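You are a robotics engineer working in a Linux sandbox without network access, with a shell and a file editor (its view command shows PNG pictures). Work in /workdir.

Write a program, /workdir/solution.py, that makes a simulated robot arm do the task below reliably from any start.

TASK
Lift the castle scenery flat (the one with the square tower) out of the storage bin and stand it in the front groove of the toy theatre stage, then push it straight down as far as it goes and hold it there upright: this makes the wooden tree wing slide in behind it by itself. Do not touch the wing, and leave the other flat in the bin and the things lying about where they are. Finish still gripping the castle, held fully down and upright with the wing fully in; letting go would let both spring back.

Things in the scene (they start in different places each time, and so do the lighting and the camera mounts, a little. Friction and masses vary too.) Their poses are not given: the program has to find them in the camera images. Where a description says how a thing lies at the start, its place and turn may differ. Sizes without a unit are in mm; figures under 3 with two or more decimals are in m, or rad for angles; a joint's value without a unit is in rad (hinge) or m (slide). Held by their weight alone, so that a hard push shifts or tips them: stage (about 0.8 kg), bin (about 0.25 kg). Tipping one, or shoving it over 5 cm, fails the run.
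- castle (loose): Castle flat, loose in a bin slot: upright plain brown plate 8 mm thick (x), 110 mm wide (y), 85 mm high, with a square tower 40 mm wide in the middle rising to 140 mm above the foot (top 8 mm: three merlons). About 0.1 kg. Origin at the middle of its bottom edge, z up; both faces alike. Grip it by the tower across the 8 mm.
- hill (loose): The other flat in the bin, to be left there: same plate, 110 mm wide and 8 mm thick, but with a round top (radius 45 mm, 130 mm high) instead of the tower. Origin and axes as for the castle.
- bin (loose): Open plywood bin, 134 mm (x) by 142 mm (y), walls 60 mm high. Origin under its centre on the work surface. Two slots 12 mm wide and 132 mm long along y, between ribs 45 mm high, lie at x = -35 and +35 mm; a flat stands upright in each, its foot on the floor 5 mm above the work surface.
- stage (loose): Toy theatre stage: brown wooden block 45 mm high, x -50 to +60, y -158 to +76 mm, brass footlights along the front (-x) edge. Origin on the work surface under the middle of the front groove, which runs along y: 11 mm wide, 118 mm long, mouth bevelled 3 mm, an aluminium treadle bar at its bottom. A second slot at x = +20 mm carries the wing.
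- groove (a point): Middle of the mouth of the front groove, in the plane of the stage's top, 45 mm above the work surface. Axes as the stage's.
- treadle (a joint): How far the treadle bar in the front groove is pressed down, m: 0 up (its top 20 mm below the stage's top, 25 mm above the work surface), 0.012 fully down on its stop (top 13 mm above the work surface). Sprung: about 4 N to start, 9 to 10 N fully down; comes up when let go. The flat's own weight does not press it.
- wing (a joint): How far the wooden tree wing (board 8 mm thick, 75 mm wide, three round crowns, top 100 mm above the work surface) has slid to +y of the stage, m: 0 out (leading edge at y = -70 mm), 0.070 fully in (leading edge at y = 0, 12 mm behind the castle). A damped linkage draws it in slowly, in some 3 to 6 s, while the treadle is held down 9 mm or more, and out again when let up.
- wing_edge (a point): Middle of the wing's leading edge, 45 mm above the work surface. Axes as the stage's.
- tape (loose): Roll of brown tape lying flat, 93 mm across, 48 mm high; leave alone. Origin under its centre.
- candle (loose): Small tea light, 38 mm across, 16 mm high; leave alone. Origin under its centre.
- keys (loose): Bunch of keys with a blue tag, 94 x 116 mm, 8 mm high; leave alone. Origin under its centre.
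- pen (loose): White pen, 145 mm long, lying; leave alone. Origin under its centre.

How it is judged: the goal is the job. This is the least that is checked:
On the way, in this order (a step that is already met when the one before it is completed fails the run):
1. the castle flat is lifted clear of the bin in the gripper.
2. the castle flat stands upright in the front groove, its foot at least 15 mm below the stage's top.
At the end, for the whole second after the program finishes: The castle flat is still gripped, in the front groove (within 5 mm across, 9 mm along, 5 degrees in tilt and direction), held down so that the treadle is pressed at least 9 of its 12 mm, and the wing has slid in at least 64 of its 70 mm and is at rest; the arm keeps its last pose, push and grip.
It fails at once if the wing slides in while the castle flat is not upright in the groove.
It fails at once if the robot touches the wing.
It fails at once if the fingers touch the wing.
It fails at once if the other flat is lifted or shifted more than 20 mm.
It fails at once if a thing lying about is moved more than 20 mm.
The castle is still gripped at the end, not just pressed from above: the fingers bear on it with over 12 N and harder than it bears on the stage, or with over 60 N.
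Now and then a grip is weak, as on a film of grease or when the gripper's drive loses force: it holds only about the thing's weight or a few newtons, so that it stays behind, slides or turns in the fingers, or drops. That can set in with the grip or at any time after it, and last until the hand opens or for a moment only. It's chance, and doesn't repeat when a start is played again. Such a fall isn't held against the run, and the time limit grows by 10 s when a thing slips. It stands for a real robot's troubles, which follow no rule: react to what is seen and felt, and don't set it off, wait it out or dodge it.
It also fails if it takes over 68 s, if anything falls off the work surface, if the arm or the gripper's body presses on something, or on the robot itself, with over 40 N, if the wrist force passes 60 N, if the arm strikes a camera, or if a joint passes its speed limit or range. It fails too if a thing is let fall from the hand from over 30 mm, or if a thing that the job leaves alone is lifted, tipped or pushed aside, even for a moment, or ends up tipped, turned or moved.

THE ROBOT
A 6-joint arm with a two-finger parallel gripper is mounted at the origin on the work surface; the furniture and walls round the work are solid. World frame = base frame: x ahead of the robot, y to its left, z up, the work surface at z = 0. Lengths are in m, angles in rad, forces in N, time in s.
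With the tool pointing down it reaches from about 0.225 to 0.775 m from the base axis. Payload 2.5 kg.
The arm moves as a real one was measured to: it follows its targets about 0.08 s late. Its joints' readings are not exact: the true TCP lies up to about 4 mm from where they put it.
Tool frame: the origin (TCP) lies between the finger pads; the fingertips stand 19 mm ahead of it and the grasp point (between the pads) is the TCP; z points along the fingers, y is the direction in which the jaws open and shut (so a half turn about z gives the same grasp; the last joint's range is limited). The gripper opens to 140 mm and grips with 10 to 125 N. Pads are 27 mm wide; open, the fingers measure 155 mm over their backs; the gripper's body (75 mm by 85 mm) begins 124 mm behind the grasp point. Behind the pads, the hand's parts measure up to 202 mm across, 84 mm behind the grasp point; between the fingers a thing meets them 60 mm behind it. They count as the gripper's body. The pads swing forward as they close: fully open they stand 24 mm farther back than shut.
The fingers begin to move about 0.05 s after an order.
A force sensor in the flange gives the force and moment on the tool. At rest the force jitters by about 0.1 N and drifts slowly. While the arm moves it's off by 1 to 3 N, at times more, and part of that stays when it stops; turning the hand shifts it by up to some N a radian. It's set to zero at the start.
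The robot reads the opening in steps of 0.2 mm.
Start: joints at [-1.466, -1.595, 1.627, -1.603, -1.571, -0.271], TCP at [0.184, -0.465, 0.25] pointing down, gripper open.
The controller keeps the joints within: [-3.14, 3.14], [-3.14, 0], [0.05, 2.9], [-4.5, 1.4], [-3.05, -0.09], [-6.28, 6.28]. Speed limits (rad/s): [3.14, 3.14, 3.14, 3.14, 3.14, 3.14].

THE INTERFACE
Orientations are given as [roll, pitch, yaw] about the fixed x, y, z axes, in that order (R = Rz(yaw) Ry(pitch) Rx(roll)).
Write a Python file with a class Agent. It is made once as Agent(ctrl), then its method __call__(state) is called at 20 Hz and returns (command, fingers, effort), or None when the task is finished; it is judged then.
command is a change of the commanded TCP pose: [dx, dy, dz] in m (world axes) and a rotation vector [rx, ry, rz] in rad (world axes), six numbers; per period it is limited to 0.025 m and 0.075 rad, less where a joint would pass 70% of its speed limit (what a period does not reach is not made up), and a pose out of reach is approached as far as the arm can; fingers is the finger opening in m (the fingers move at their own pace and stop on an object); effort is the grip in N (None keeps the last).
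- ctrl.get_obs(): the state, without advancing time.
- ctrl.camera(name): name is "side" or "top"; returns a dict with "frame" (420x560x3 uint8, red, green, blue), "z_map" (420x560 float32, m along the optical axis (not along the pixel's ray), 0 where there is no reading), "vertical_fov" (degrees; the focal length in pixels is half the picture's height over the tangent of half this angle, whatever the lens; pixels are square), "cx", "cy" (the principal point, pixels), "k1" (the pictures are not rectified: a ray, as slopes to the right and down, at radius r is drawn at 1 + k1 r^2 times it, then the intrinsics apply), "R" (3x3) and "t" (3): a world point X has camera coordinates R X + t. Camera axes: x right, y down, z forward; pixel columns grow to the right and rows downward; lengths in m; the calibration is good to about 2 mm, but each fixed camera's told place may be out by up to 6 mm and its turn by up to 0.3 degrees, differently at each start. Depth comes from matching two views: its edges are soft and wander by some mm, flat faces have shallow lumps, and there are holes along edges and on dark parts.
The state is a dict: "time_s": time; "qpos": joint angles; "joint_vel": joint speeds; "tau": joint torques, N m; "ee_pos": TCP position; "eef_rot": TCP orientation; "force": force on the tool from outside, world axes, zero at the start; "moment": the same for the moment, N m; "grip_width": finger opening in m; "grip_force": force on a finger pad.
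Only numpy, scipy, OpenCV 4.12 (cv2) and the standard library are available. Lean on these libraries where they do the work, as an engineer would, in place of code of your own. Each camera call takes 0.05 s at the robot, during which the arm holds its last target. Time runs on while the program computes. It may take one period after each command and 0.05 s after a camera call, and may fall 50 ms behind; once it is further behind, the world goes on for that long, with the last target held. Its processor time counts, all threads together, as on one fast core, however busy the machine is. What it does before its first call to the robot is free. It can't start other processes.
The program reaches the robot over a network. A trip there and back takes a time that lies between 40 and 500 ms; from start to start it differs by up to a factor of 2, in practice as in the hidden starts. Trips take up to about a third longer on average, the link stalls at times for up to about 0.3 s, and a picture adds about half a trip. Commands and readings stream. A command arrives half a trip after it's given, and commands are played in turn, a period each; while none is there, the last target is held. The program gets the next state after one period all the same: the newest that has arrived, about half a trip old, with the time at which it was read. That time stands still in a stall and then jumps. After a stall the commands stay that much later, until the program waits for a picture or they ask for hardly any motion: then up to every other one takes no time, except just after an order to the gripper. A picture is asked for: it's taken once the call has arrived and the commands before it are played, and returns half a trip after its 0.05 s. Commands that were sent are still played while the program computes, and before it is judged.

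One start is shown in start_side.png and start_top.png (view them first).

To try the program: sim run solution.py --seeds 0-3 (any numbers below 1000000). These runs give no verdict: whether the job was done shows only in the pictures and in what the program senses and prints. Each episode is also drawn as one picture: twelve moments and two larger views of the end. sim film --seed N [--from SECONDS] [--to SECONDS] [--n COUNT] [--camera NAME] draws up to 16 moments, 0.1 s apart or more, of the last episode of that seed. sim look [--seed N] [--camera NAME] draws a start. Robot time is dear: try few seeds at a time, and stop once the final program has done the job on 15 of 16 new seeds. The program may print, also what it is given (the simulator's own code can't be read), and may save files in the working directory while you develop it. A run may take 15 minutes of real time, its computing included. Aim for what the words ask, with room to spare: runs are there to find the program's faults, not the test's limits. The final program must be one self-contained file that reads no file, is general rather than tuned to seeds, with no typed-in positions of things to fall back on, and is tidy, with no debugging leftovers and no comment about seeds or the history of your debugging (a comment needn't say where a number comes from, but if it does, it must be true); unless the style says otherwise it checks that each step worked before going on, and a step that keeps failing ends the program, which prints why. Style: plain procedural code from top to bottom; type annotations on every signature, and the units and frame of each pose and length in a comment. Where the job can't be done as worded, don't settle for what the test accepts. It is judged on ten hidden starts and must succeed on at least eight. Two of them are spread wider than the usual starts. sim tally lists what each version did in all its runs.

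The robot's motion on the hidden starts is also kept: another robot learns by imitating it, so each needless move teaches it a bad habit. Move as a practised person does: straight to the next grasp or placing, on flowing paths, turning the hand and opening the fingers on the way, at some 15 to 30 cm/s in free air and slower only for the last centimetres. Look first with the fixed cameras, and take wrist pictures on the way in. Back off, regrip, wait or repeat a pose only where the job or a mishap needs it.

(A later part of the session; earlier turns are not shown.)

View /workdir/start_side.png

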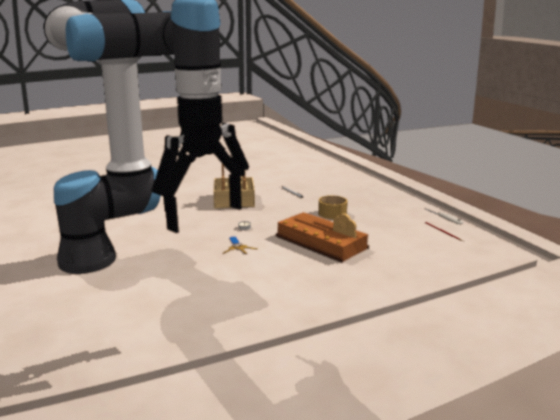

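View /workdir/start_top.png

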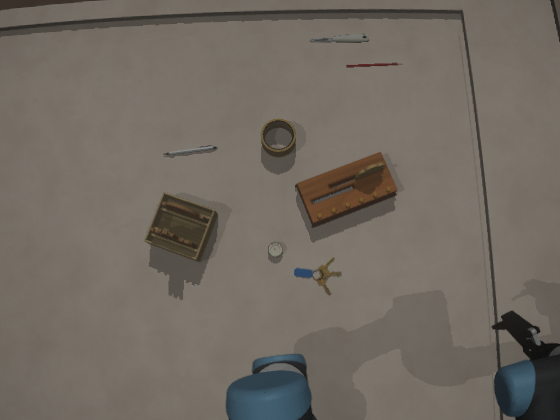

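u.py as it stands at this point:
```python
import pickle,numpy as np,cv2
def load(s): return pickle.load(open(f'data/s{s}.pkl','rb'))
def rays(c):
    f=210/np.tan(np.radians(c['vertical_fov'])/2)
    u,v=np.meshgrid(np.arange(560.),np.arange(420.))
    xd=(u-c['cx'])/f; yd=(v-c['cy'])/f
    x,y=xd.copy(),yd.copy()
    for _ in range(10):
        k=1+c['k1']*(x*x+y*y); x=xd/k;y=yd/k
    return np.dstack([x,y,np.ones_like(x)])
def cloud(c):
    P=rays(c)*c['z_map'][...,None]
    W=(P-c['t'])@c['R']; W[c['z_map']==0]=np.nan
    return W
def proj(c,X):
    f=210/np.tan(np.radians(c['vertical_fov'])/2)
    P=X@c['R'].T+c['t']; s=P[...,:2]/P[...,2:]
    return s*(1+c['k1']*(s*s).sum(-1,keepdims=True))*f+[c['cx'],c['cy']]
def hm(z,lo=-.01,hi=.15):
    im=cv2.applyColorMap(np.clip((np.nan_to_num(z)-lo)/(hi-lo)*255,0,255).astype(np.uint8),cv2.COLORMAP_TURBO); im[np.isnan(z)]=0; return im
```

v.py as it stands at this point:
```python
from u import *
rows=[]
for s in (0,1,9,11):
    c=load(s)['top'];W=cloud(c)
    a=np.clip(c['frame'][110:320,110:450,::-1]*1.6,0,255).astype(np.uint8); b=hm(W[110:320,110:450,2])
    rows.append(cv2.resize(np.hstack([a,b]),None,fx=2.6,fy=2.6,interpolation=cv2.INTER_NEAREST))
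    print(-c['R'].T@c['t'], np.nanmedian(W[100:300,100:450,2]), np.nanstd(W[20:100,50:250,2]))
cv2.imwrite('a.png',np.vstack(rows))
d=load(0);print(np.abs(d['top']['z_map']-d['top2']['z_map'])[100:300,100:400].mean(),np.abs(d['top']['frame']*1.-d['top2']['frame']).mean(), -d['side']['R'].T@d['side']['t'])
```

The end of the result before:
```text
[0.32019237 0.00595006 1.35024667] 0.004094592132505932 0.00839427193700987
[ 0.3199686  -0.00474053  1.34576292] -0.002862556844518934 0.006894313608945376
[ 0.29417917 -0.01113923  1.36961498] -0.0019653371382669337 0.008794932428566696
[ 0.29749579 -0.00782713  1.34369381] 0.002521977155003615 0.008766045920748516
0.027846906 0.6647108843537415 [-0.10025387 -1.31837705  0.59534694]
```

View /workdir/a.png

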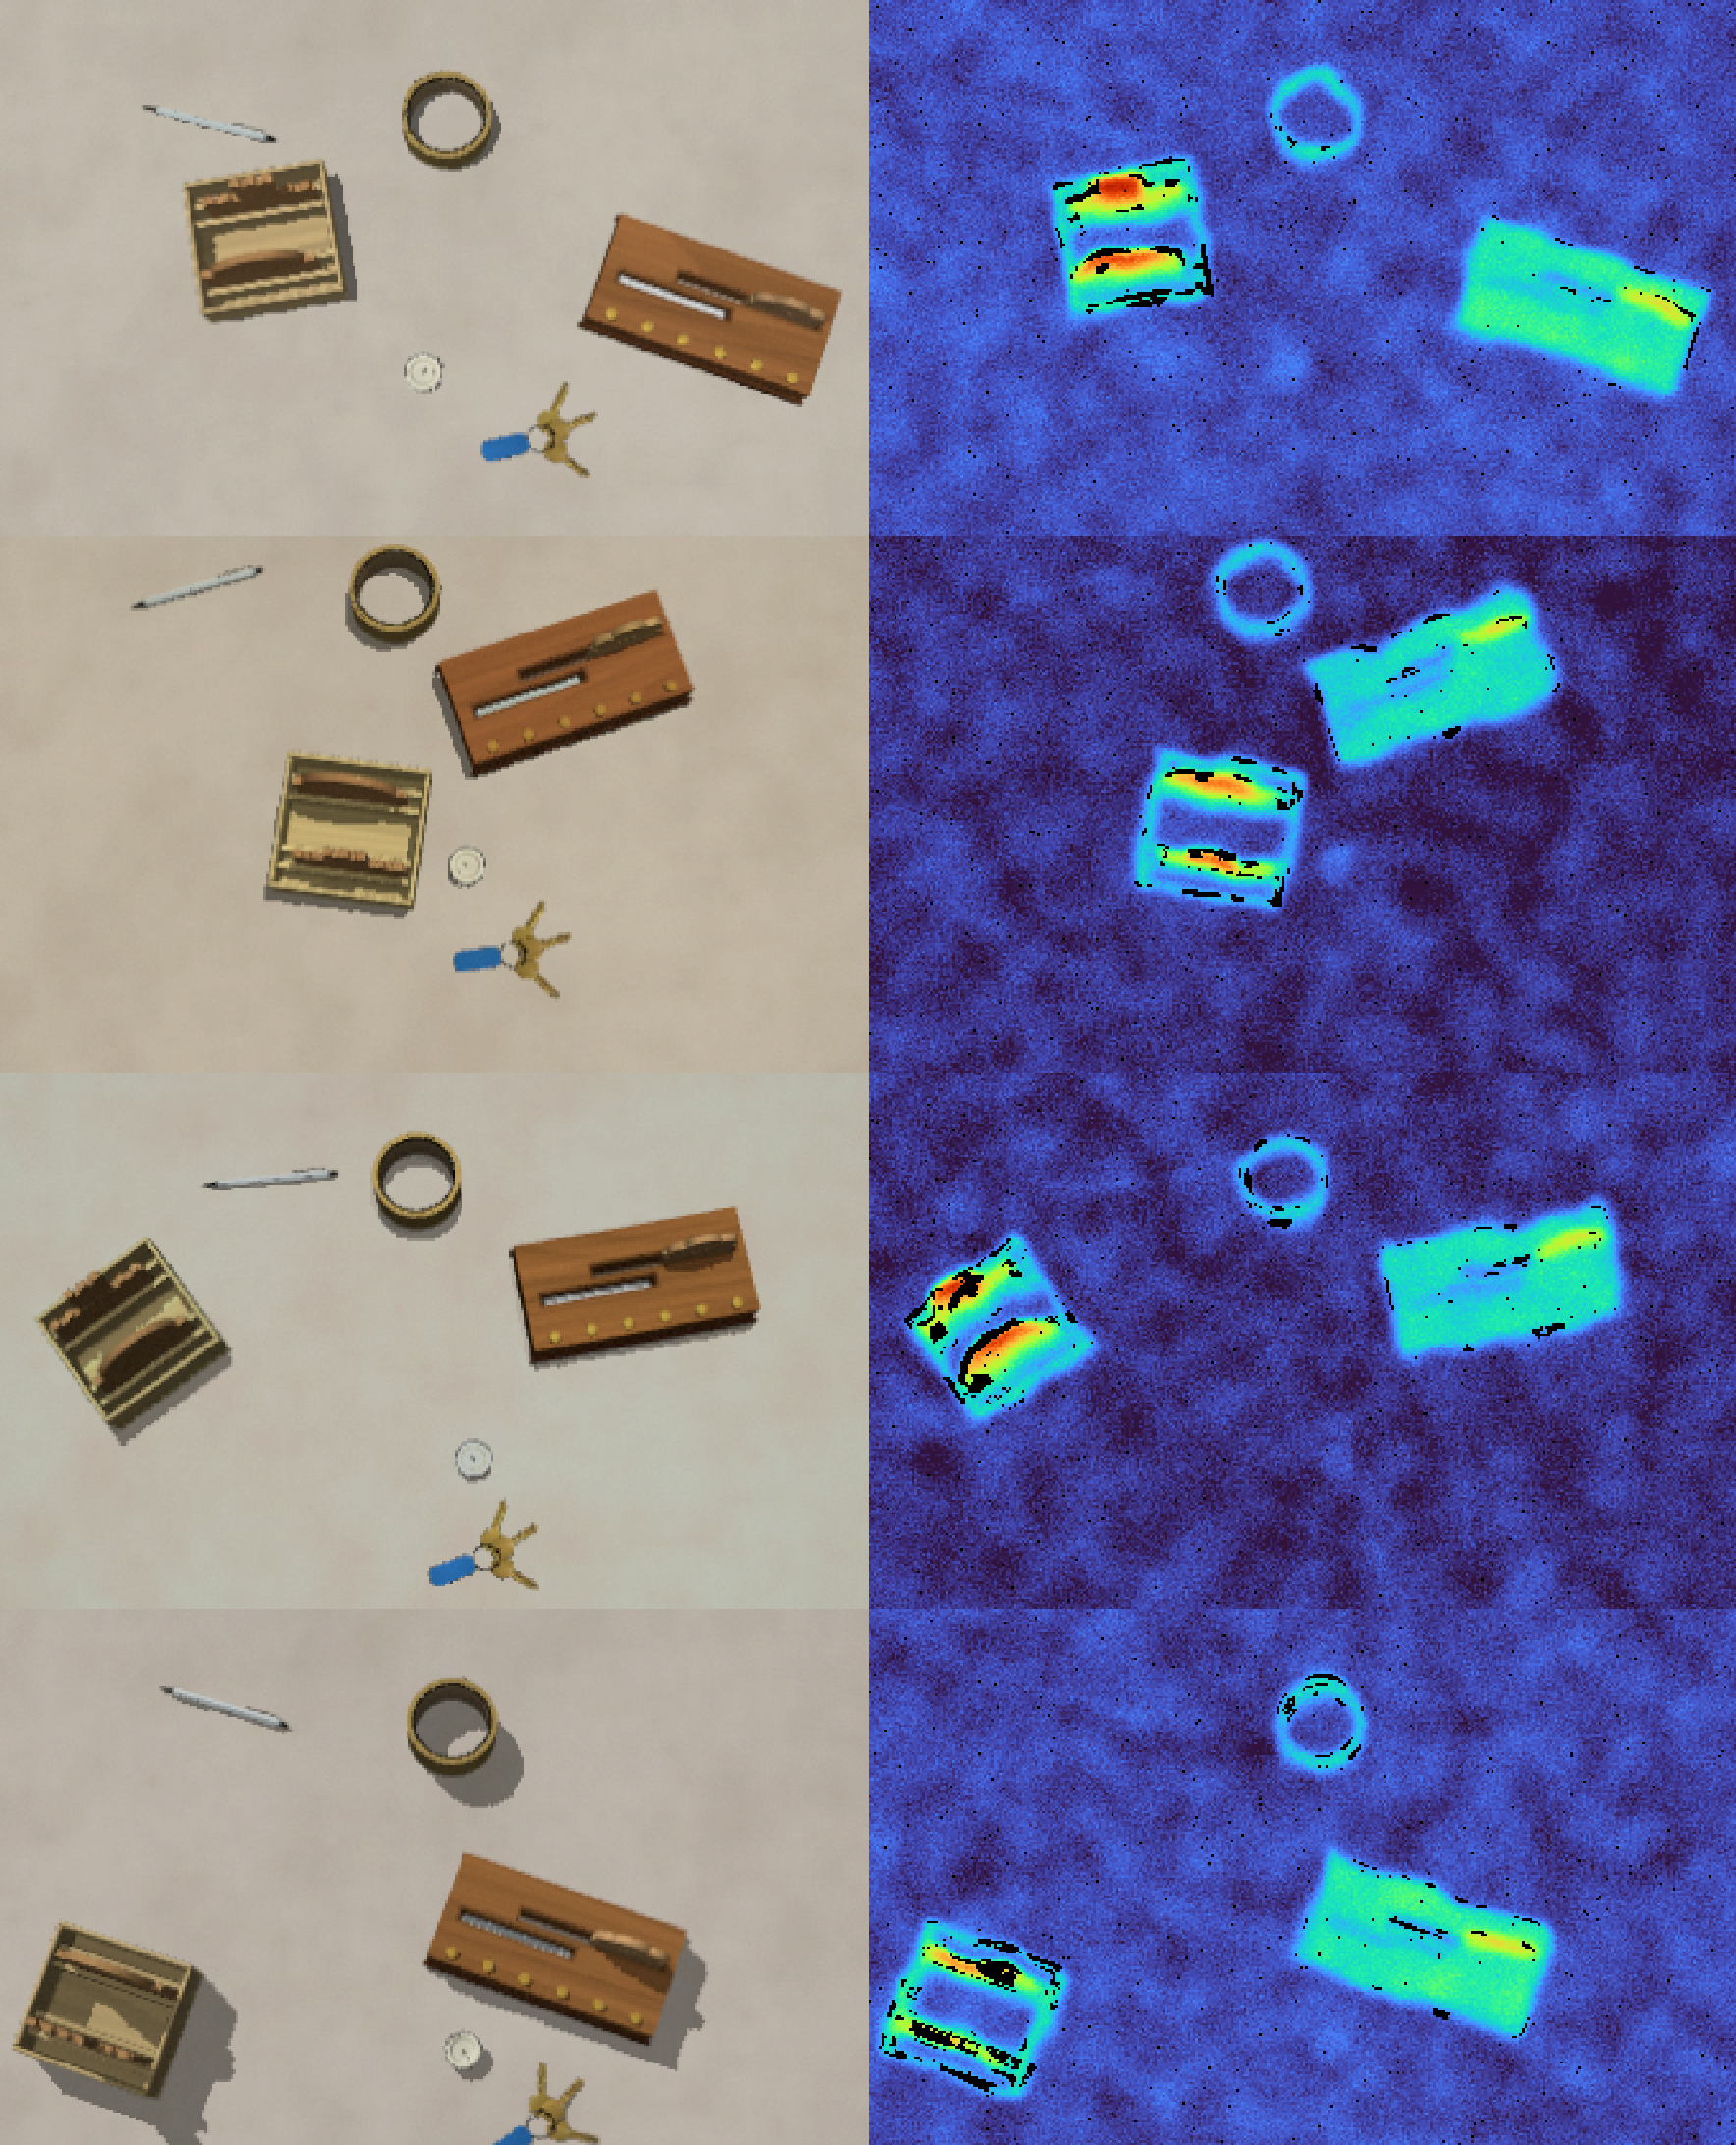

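```bash
cd /workdir; cat > v.py <<'E'
from u import *
T=[];S=[]
for s in range(12):
    d=load(s);c=d['top'];W=cloud(c)
    m=(W[...,2]>.11)&(W[...,2]<.16)&(W[...,0]>.25)&(W[...,1]>-.1)
    p=np.median(W[m],0);p=W[m].mean(0);p[2]=.06
    for c,L,g in ((d['top'],T,1.7),(d['side'],S,1.3)):
        u,v=proj(c,p).astype(int)
        L.append(cv2.resize(np.clip(c['frame'][v-44:v+44,u-44:u+44,::-1]*g,0,255).astype(np.uint8),None,fx=5,fy=5,interpolation=cv2.INTER_CUBIC))
for n,I in (('a',T),('b',S)):
    cv2.imwrite(f'{n}.png',np.vstack([np.hstack(I[i:i+4]) for i in range(0,12,4)]))
E
python3 v.py; sim look --seed 6 --camera foo; sim look --seed 6
```

View /workdir/a.png

View /workdir/b.png

```text
picture: /workdir/pics/look_2.png
numpy/_core/fromnumeric.py:3860: RuntimeWarning: Mean of empty slice.
  return _methods._mean(a, axis=axis, dtype=dtype,
numpy/_core/_methods.py:136: RuntimeWarning: invalid value encountered in divide
  ret = um.true_divide(
/workdir/v.py:6: RuntimeWarning: Mean of empty slice.
  p=np.median(W[m],0);p=W[m].mean(0);p[2]=.06
/workdir/v.py:8: RuntimeWarning: invalid value encountered in cast
  u,v=proj(c,p).astype(int)
/workdir/v.py:9: RuntimeWarning: overflow encountered in scalar subtract
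  L.append(cv2.resize(np.clip(c['frame'][v-44:v+44,u-44:u+44,::-1]*g,0,255).astype(np.uint8),None,fx=5,fy=5,interpolation=cv2.INTER_CUBIC))
Traceback (most recent call last):
  File "/workdir/v.py", line 9, in <module>
    L.append(cv2.resize(np.clip(c['frame'][v-44:v+44,u-44:u+44,::-1]*g,0,255).astype(np.uint8),None,fx=5,fy=5,interpolation=cv2.INTER_CUBIC))
             ~~~~~~~~~~^^^^^^^^^^^^^^^^^^^^^^^^^^^^^^^^^^^^^^^^^^^^^^^^^^^^^^^^^^^^^^^^^^^^^^^^^^^^^^^^^^^^^^^^^^^^^^^^^^^^^^^^^^^^^^^^^^^^^
cv2.error: OpenCV(4.12.0) /io/opencv/modules/imgproc/src/resize.cpp:4208: error: (-215:Assertion failed) !ssize.empty() in function 'resize'

refused: cameras: side, top
```

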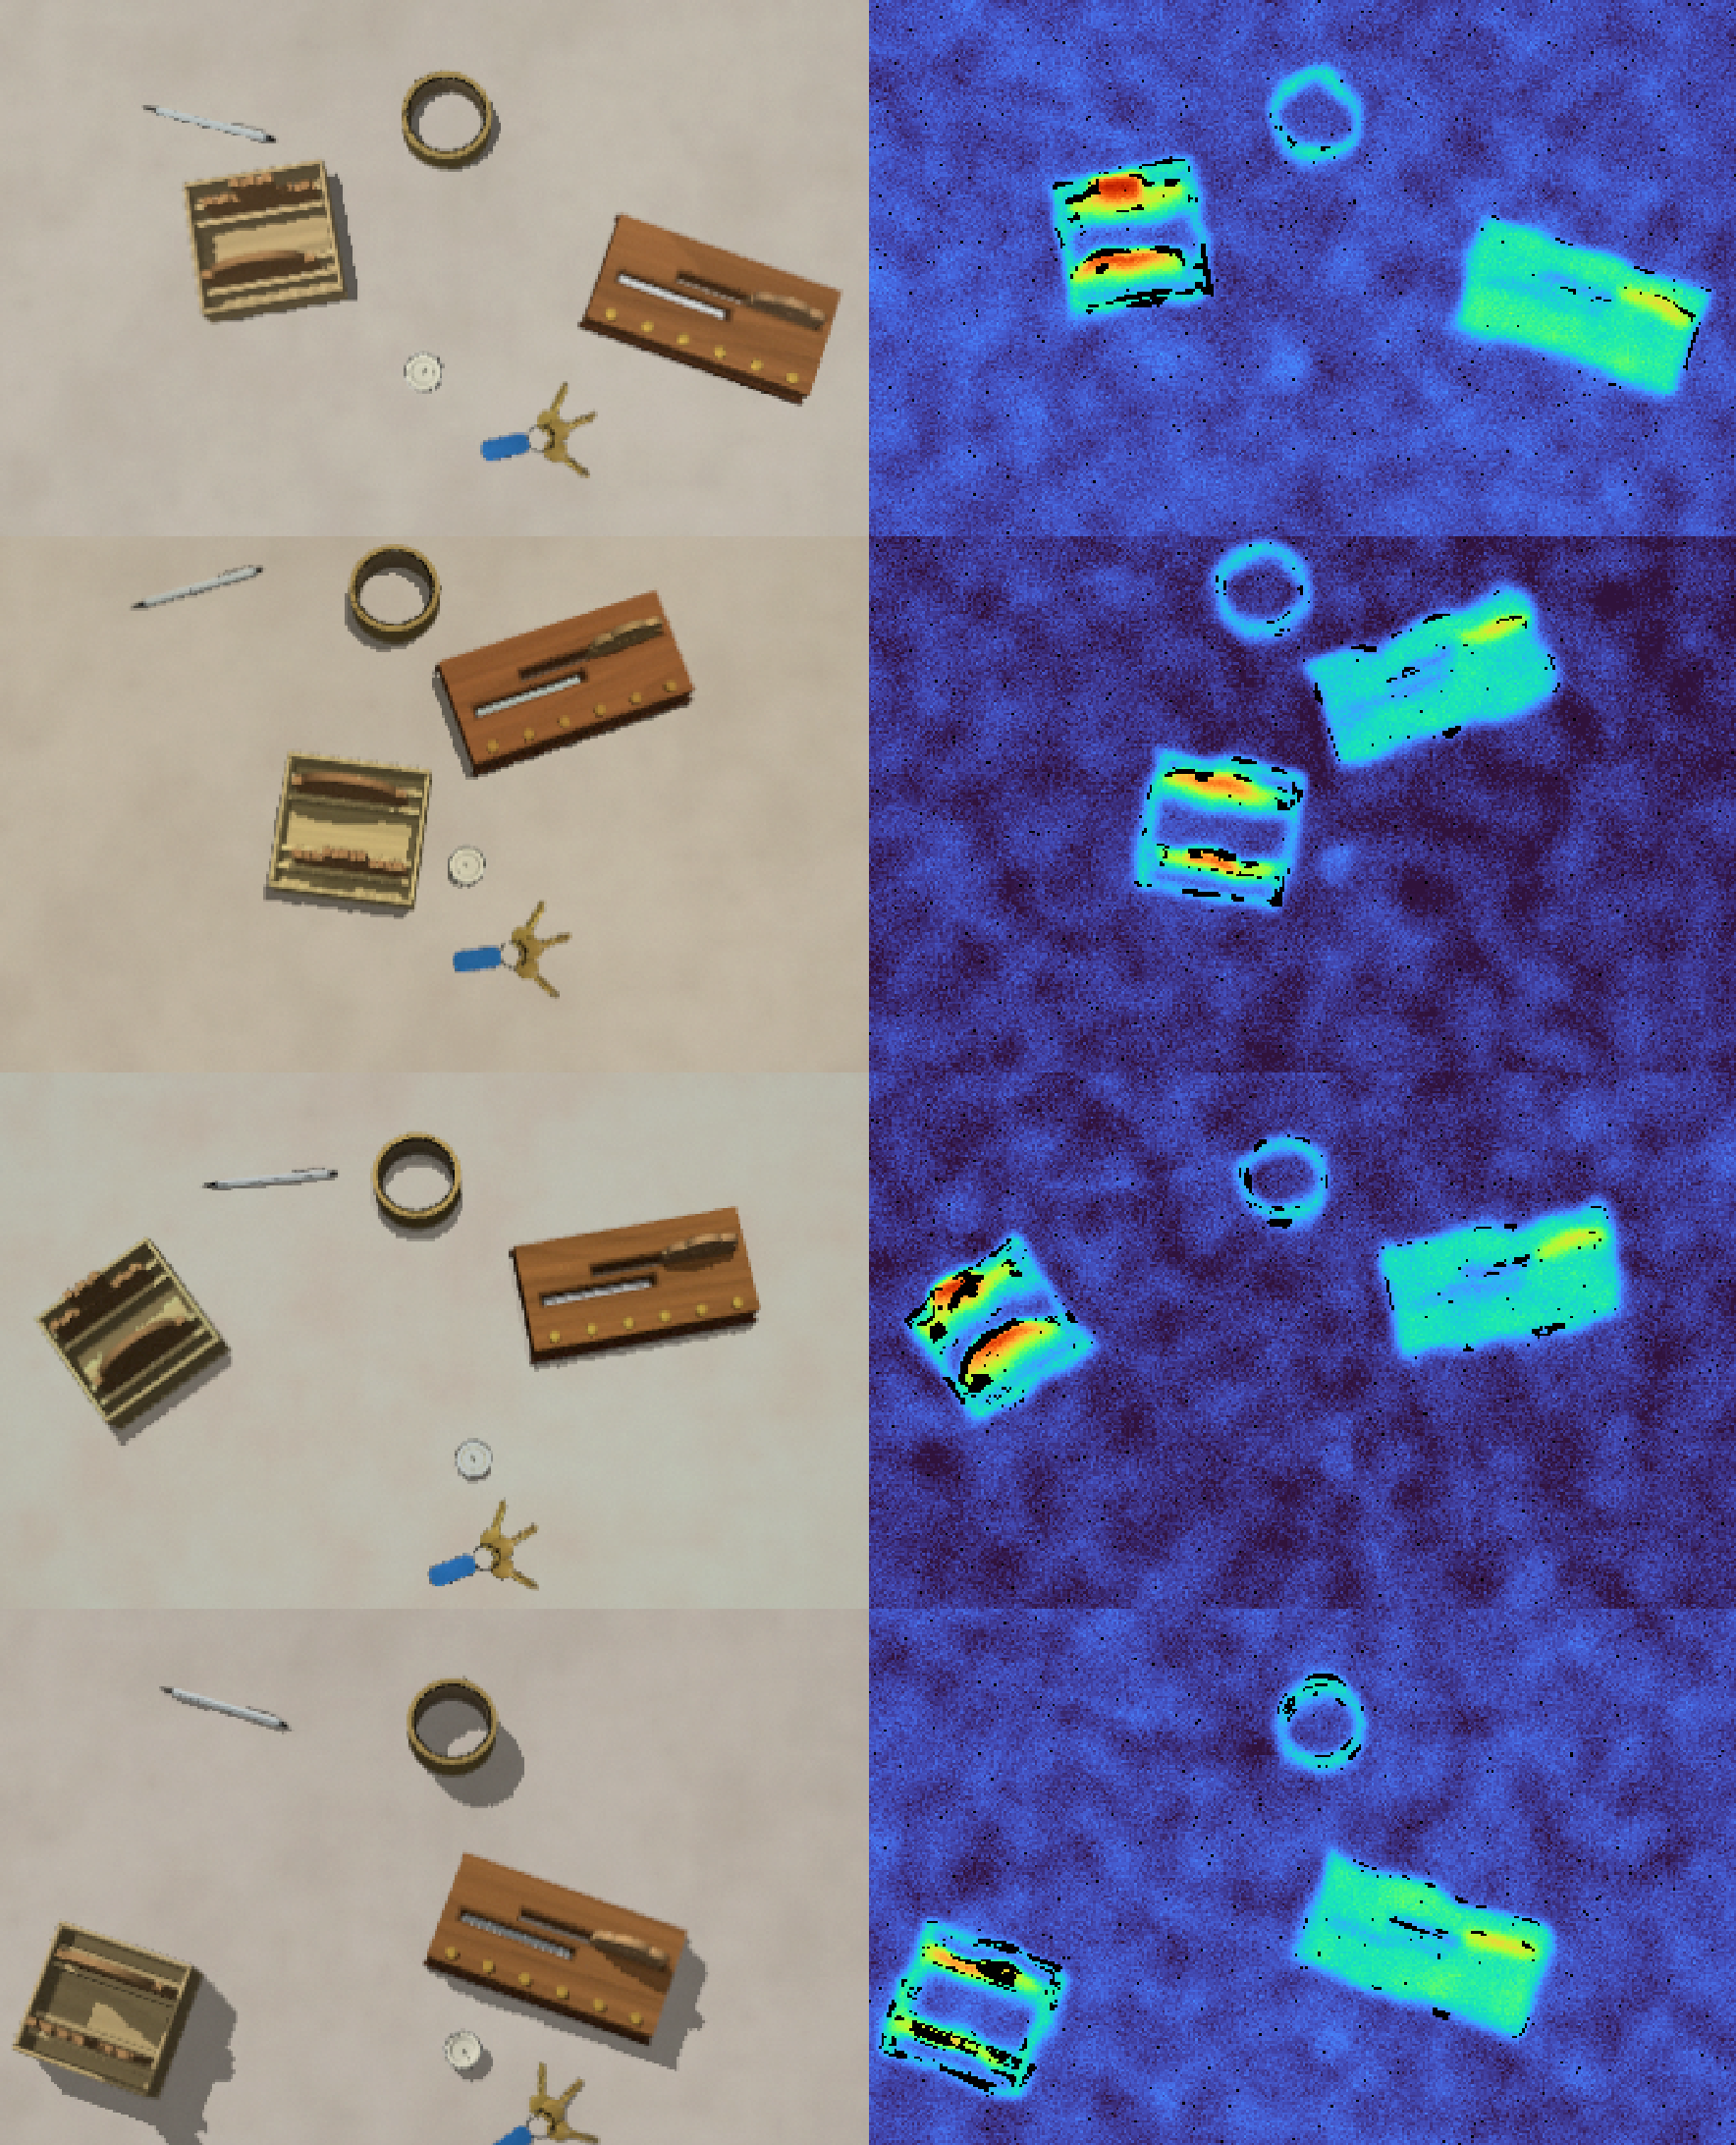

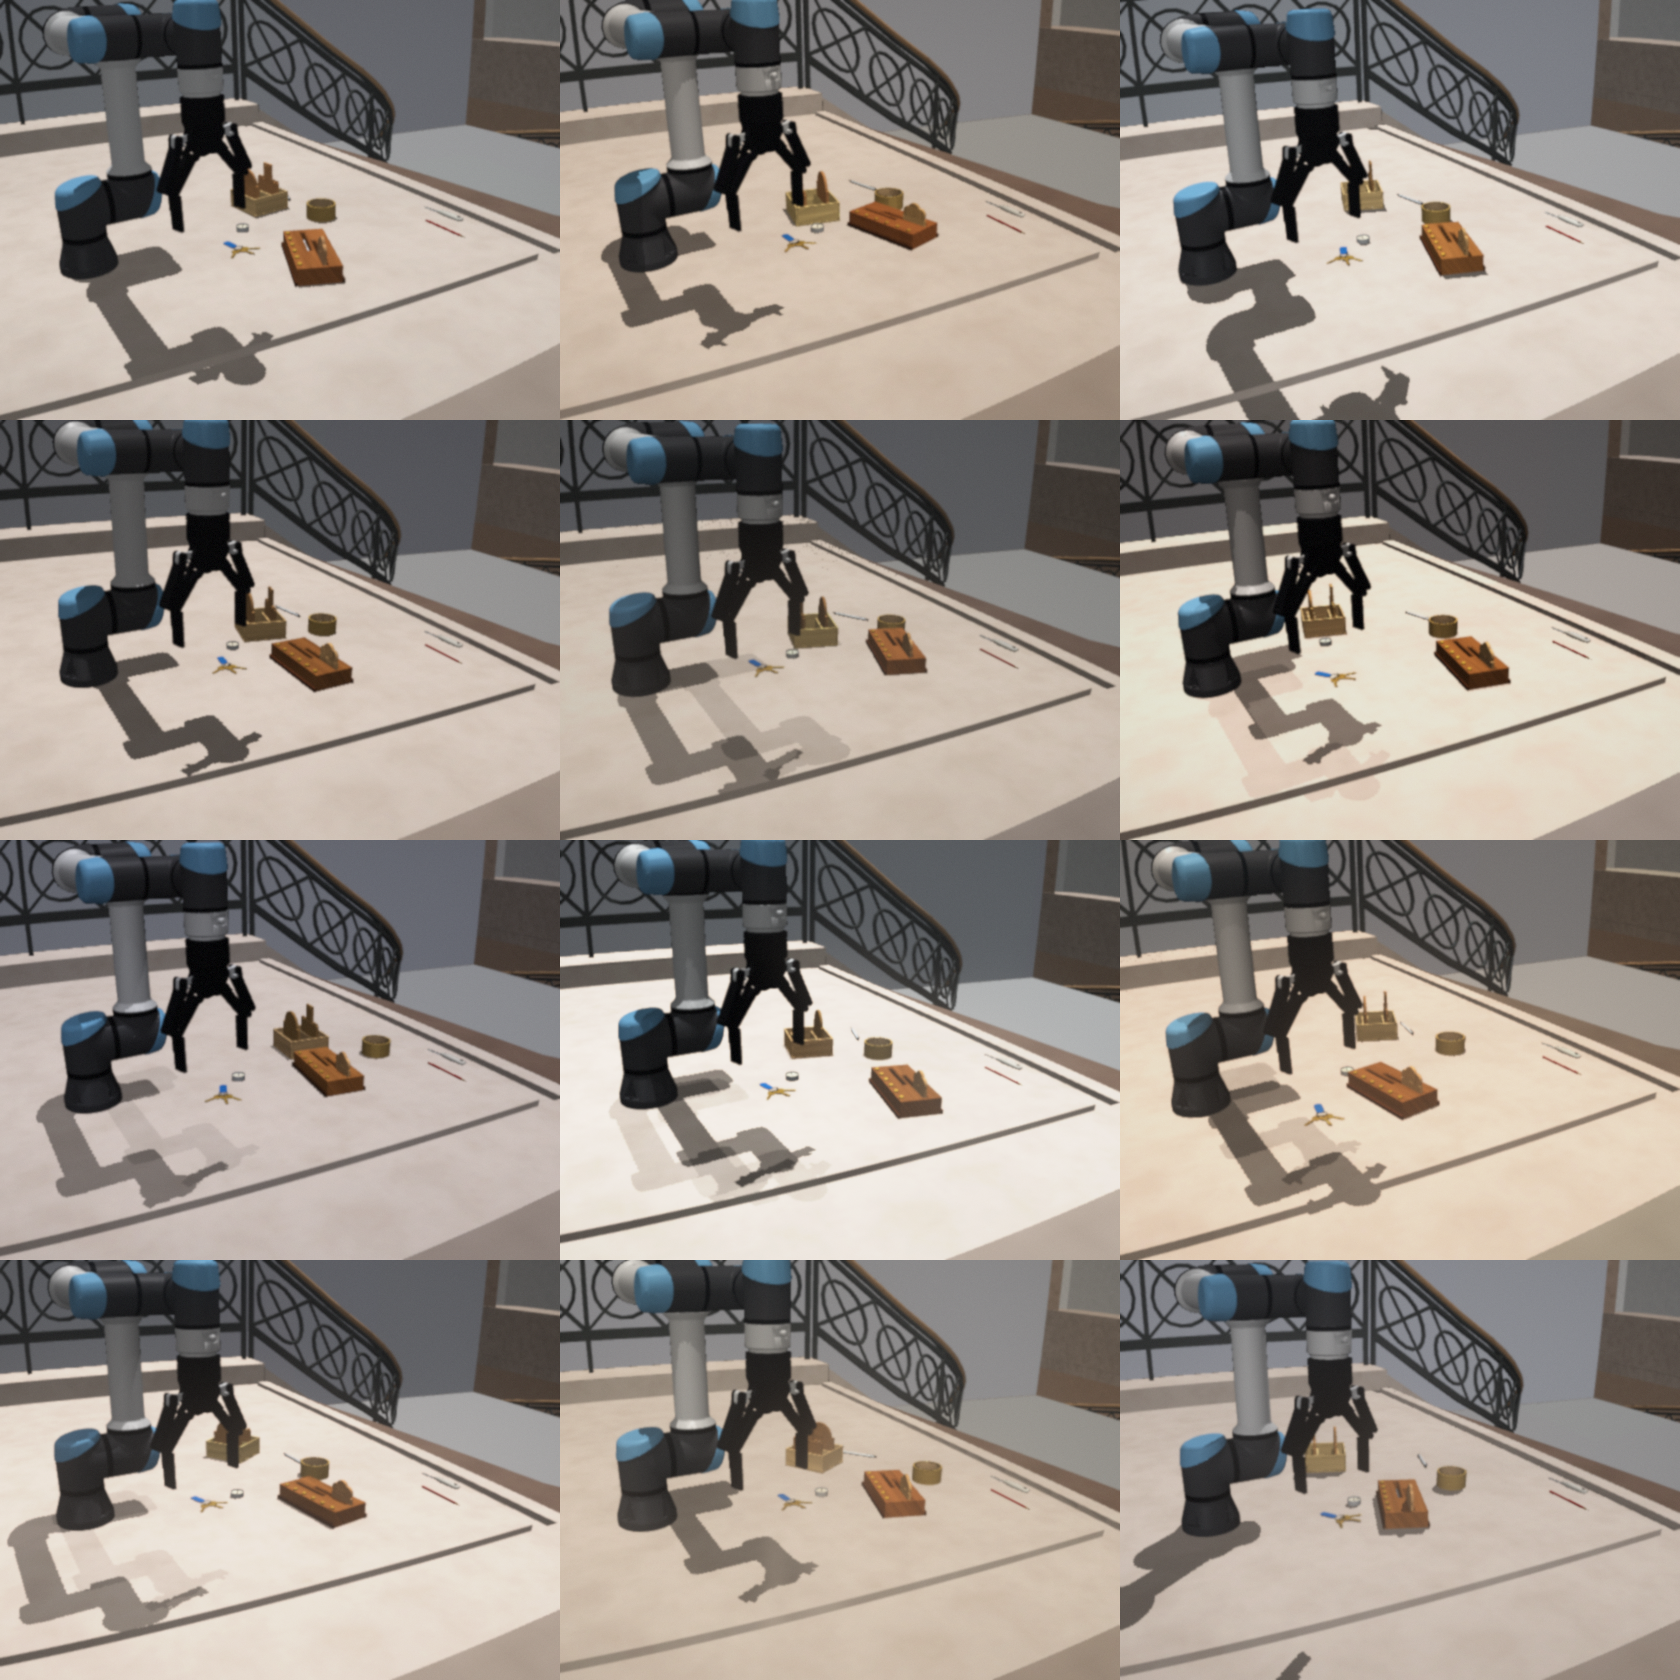

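```bash
cd /workdir; sed -i 's/W\[...,2\]>.11/W[...,2]>.075/; s/W\[...,1\]>-.1/W[...,1]>0/' v.py; python3 v.py
```

View /workdir/a.png

View /workdir/b.png

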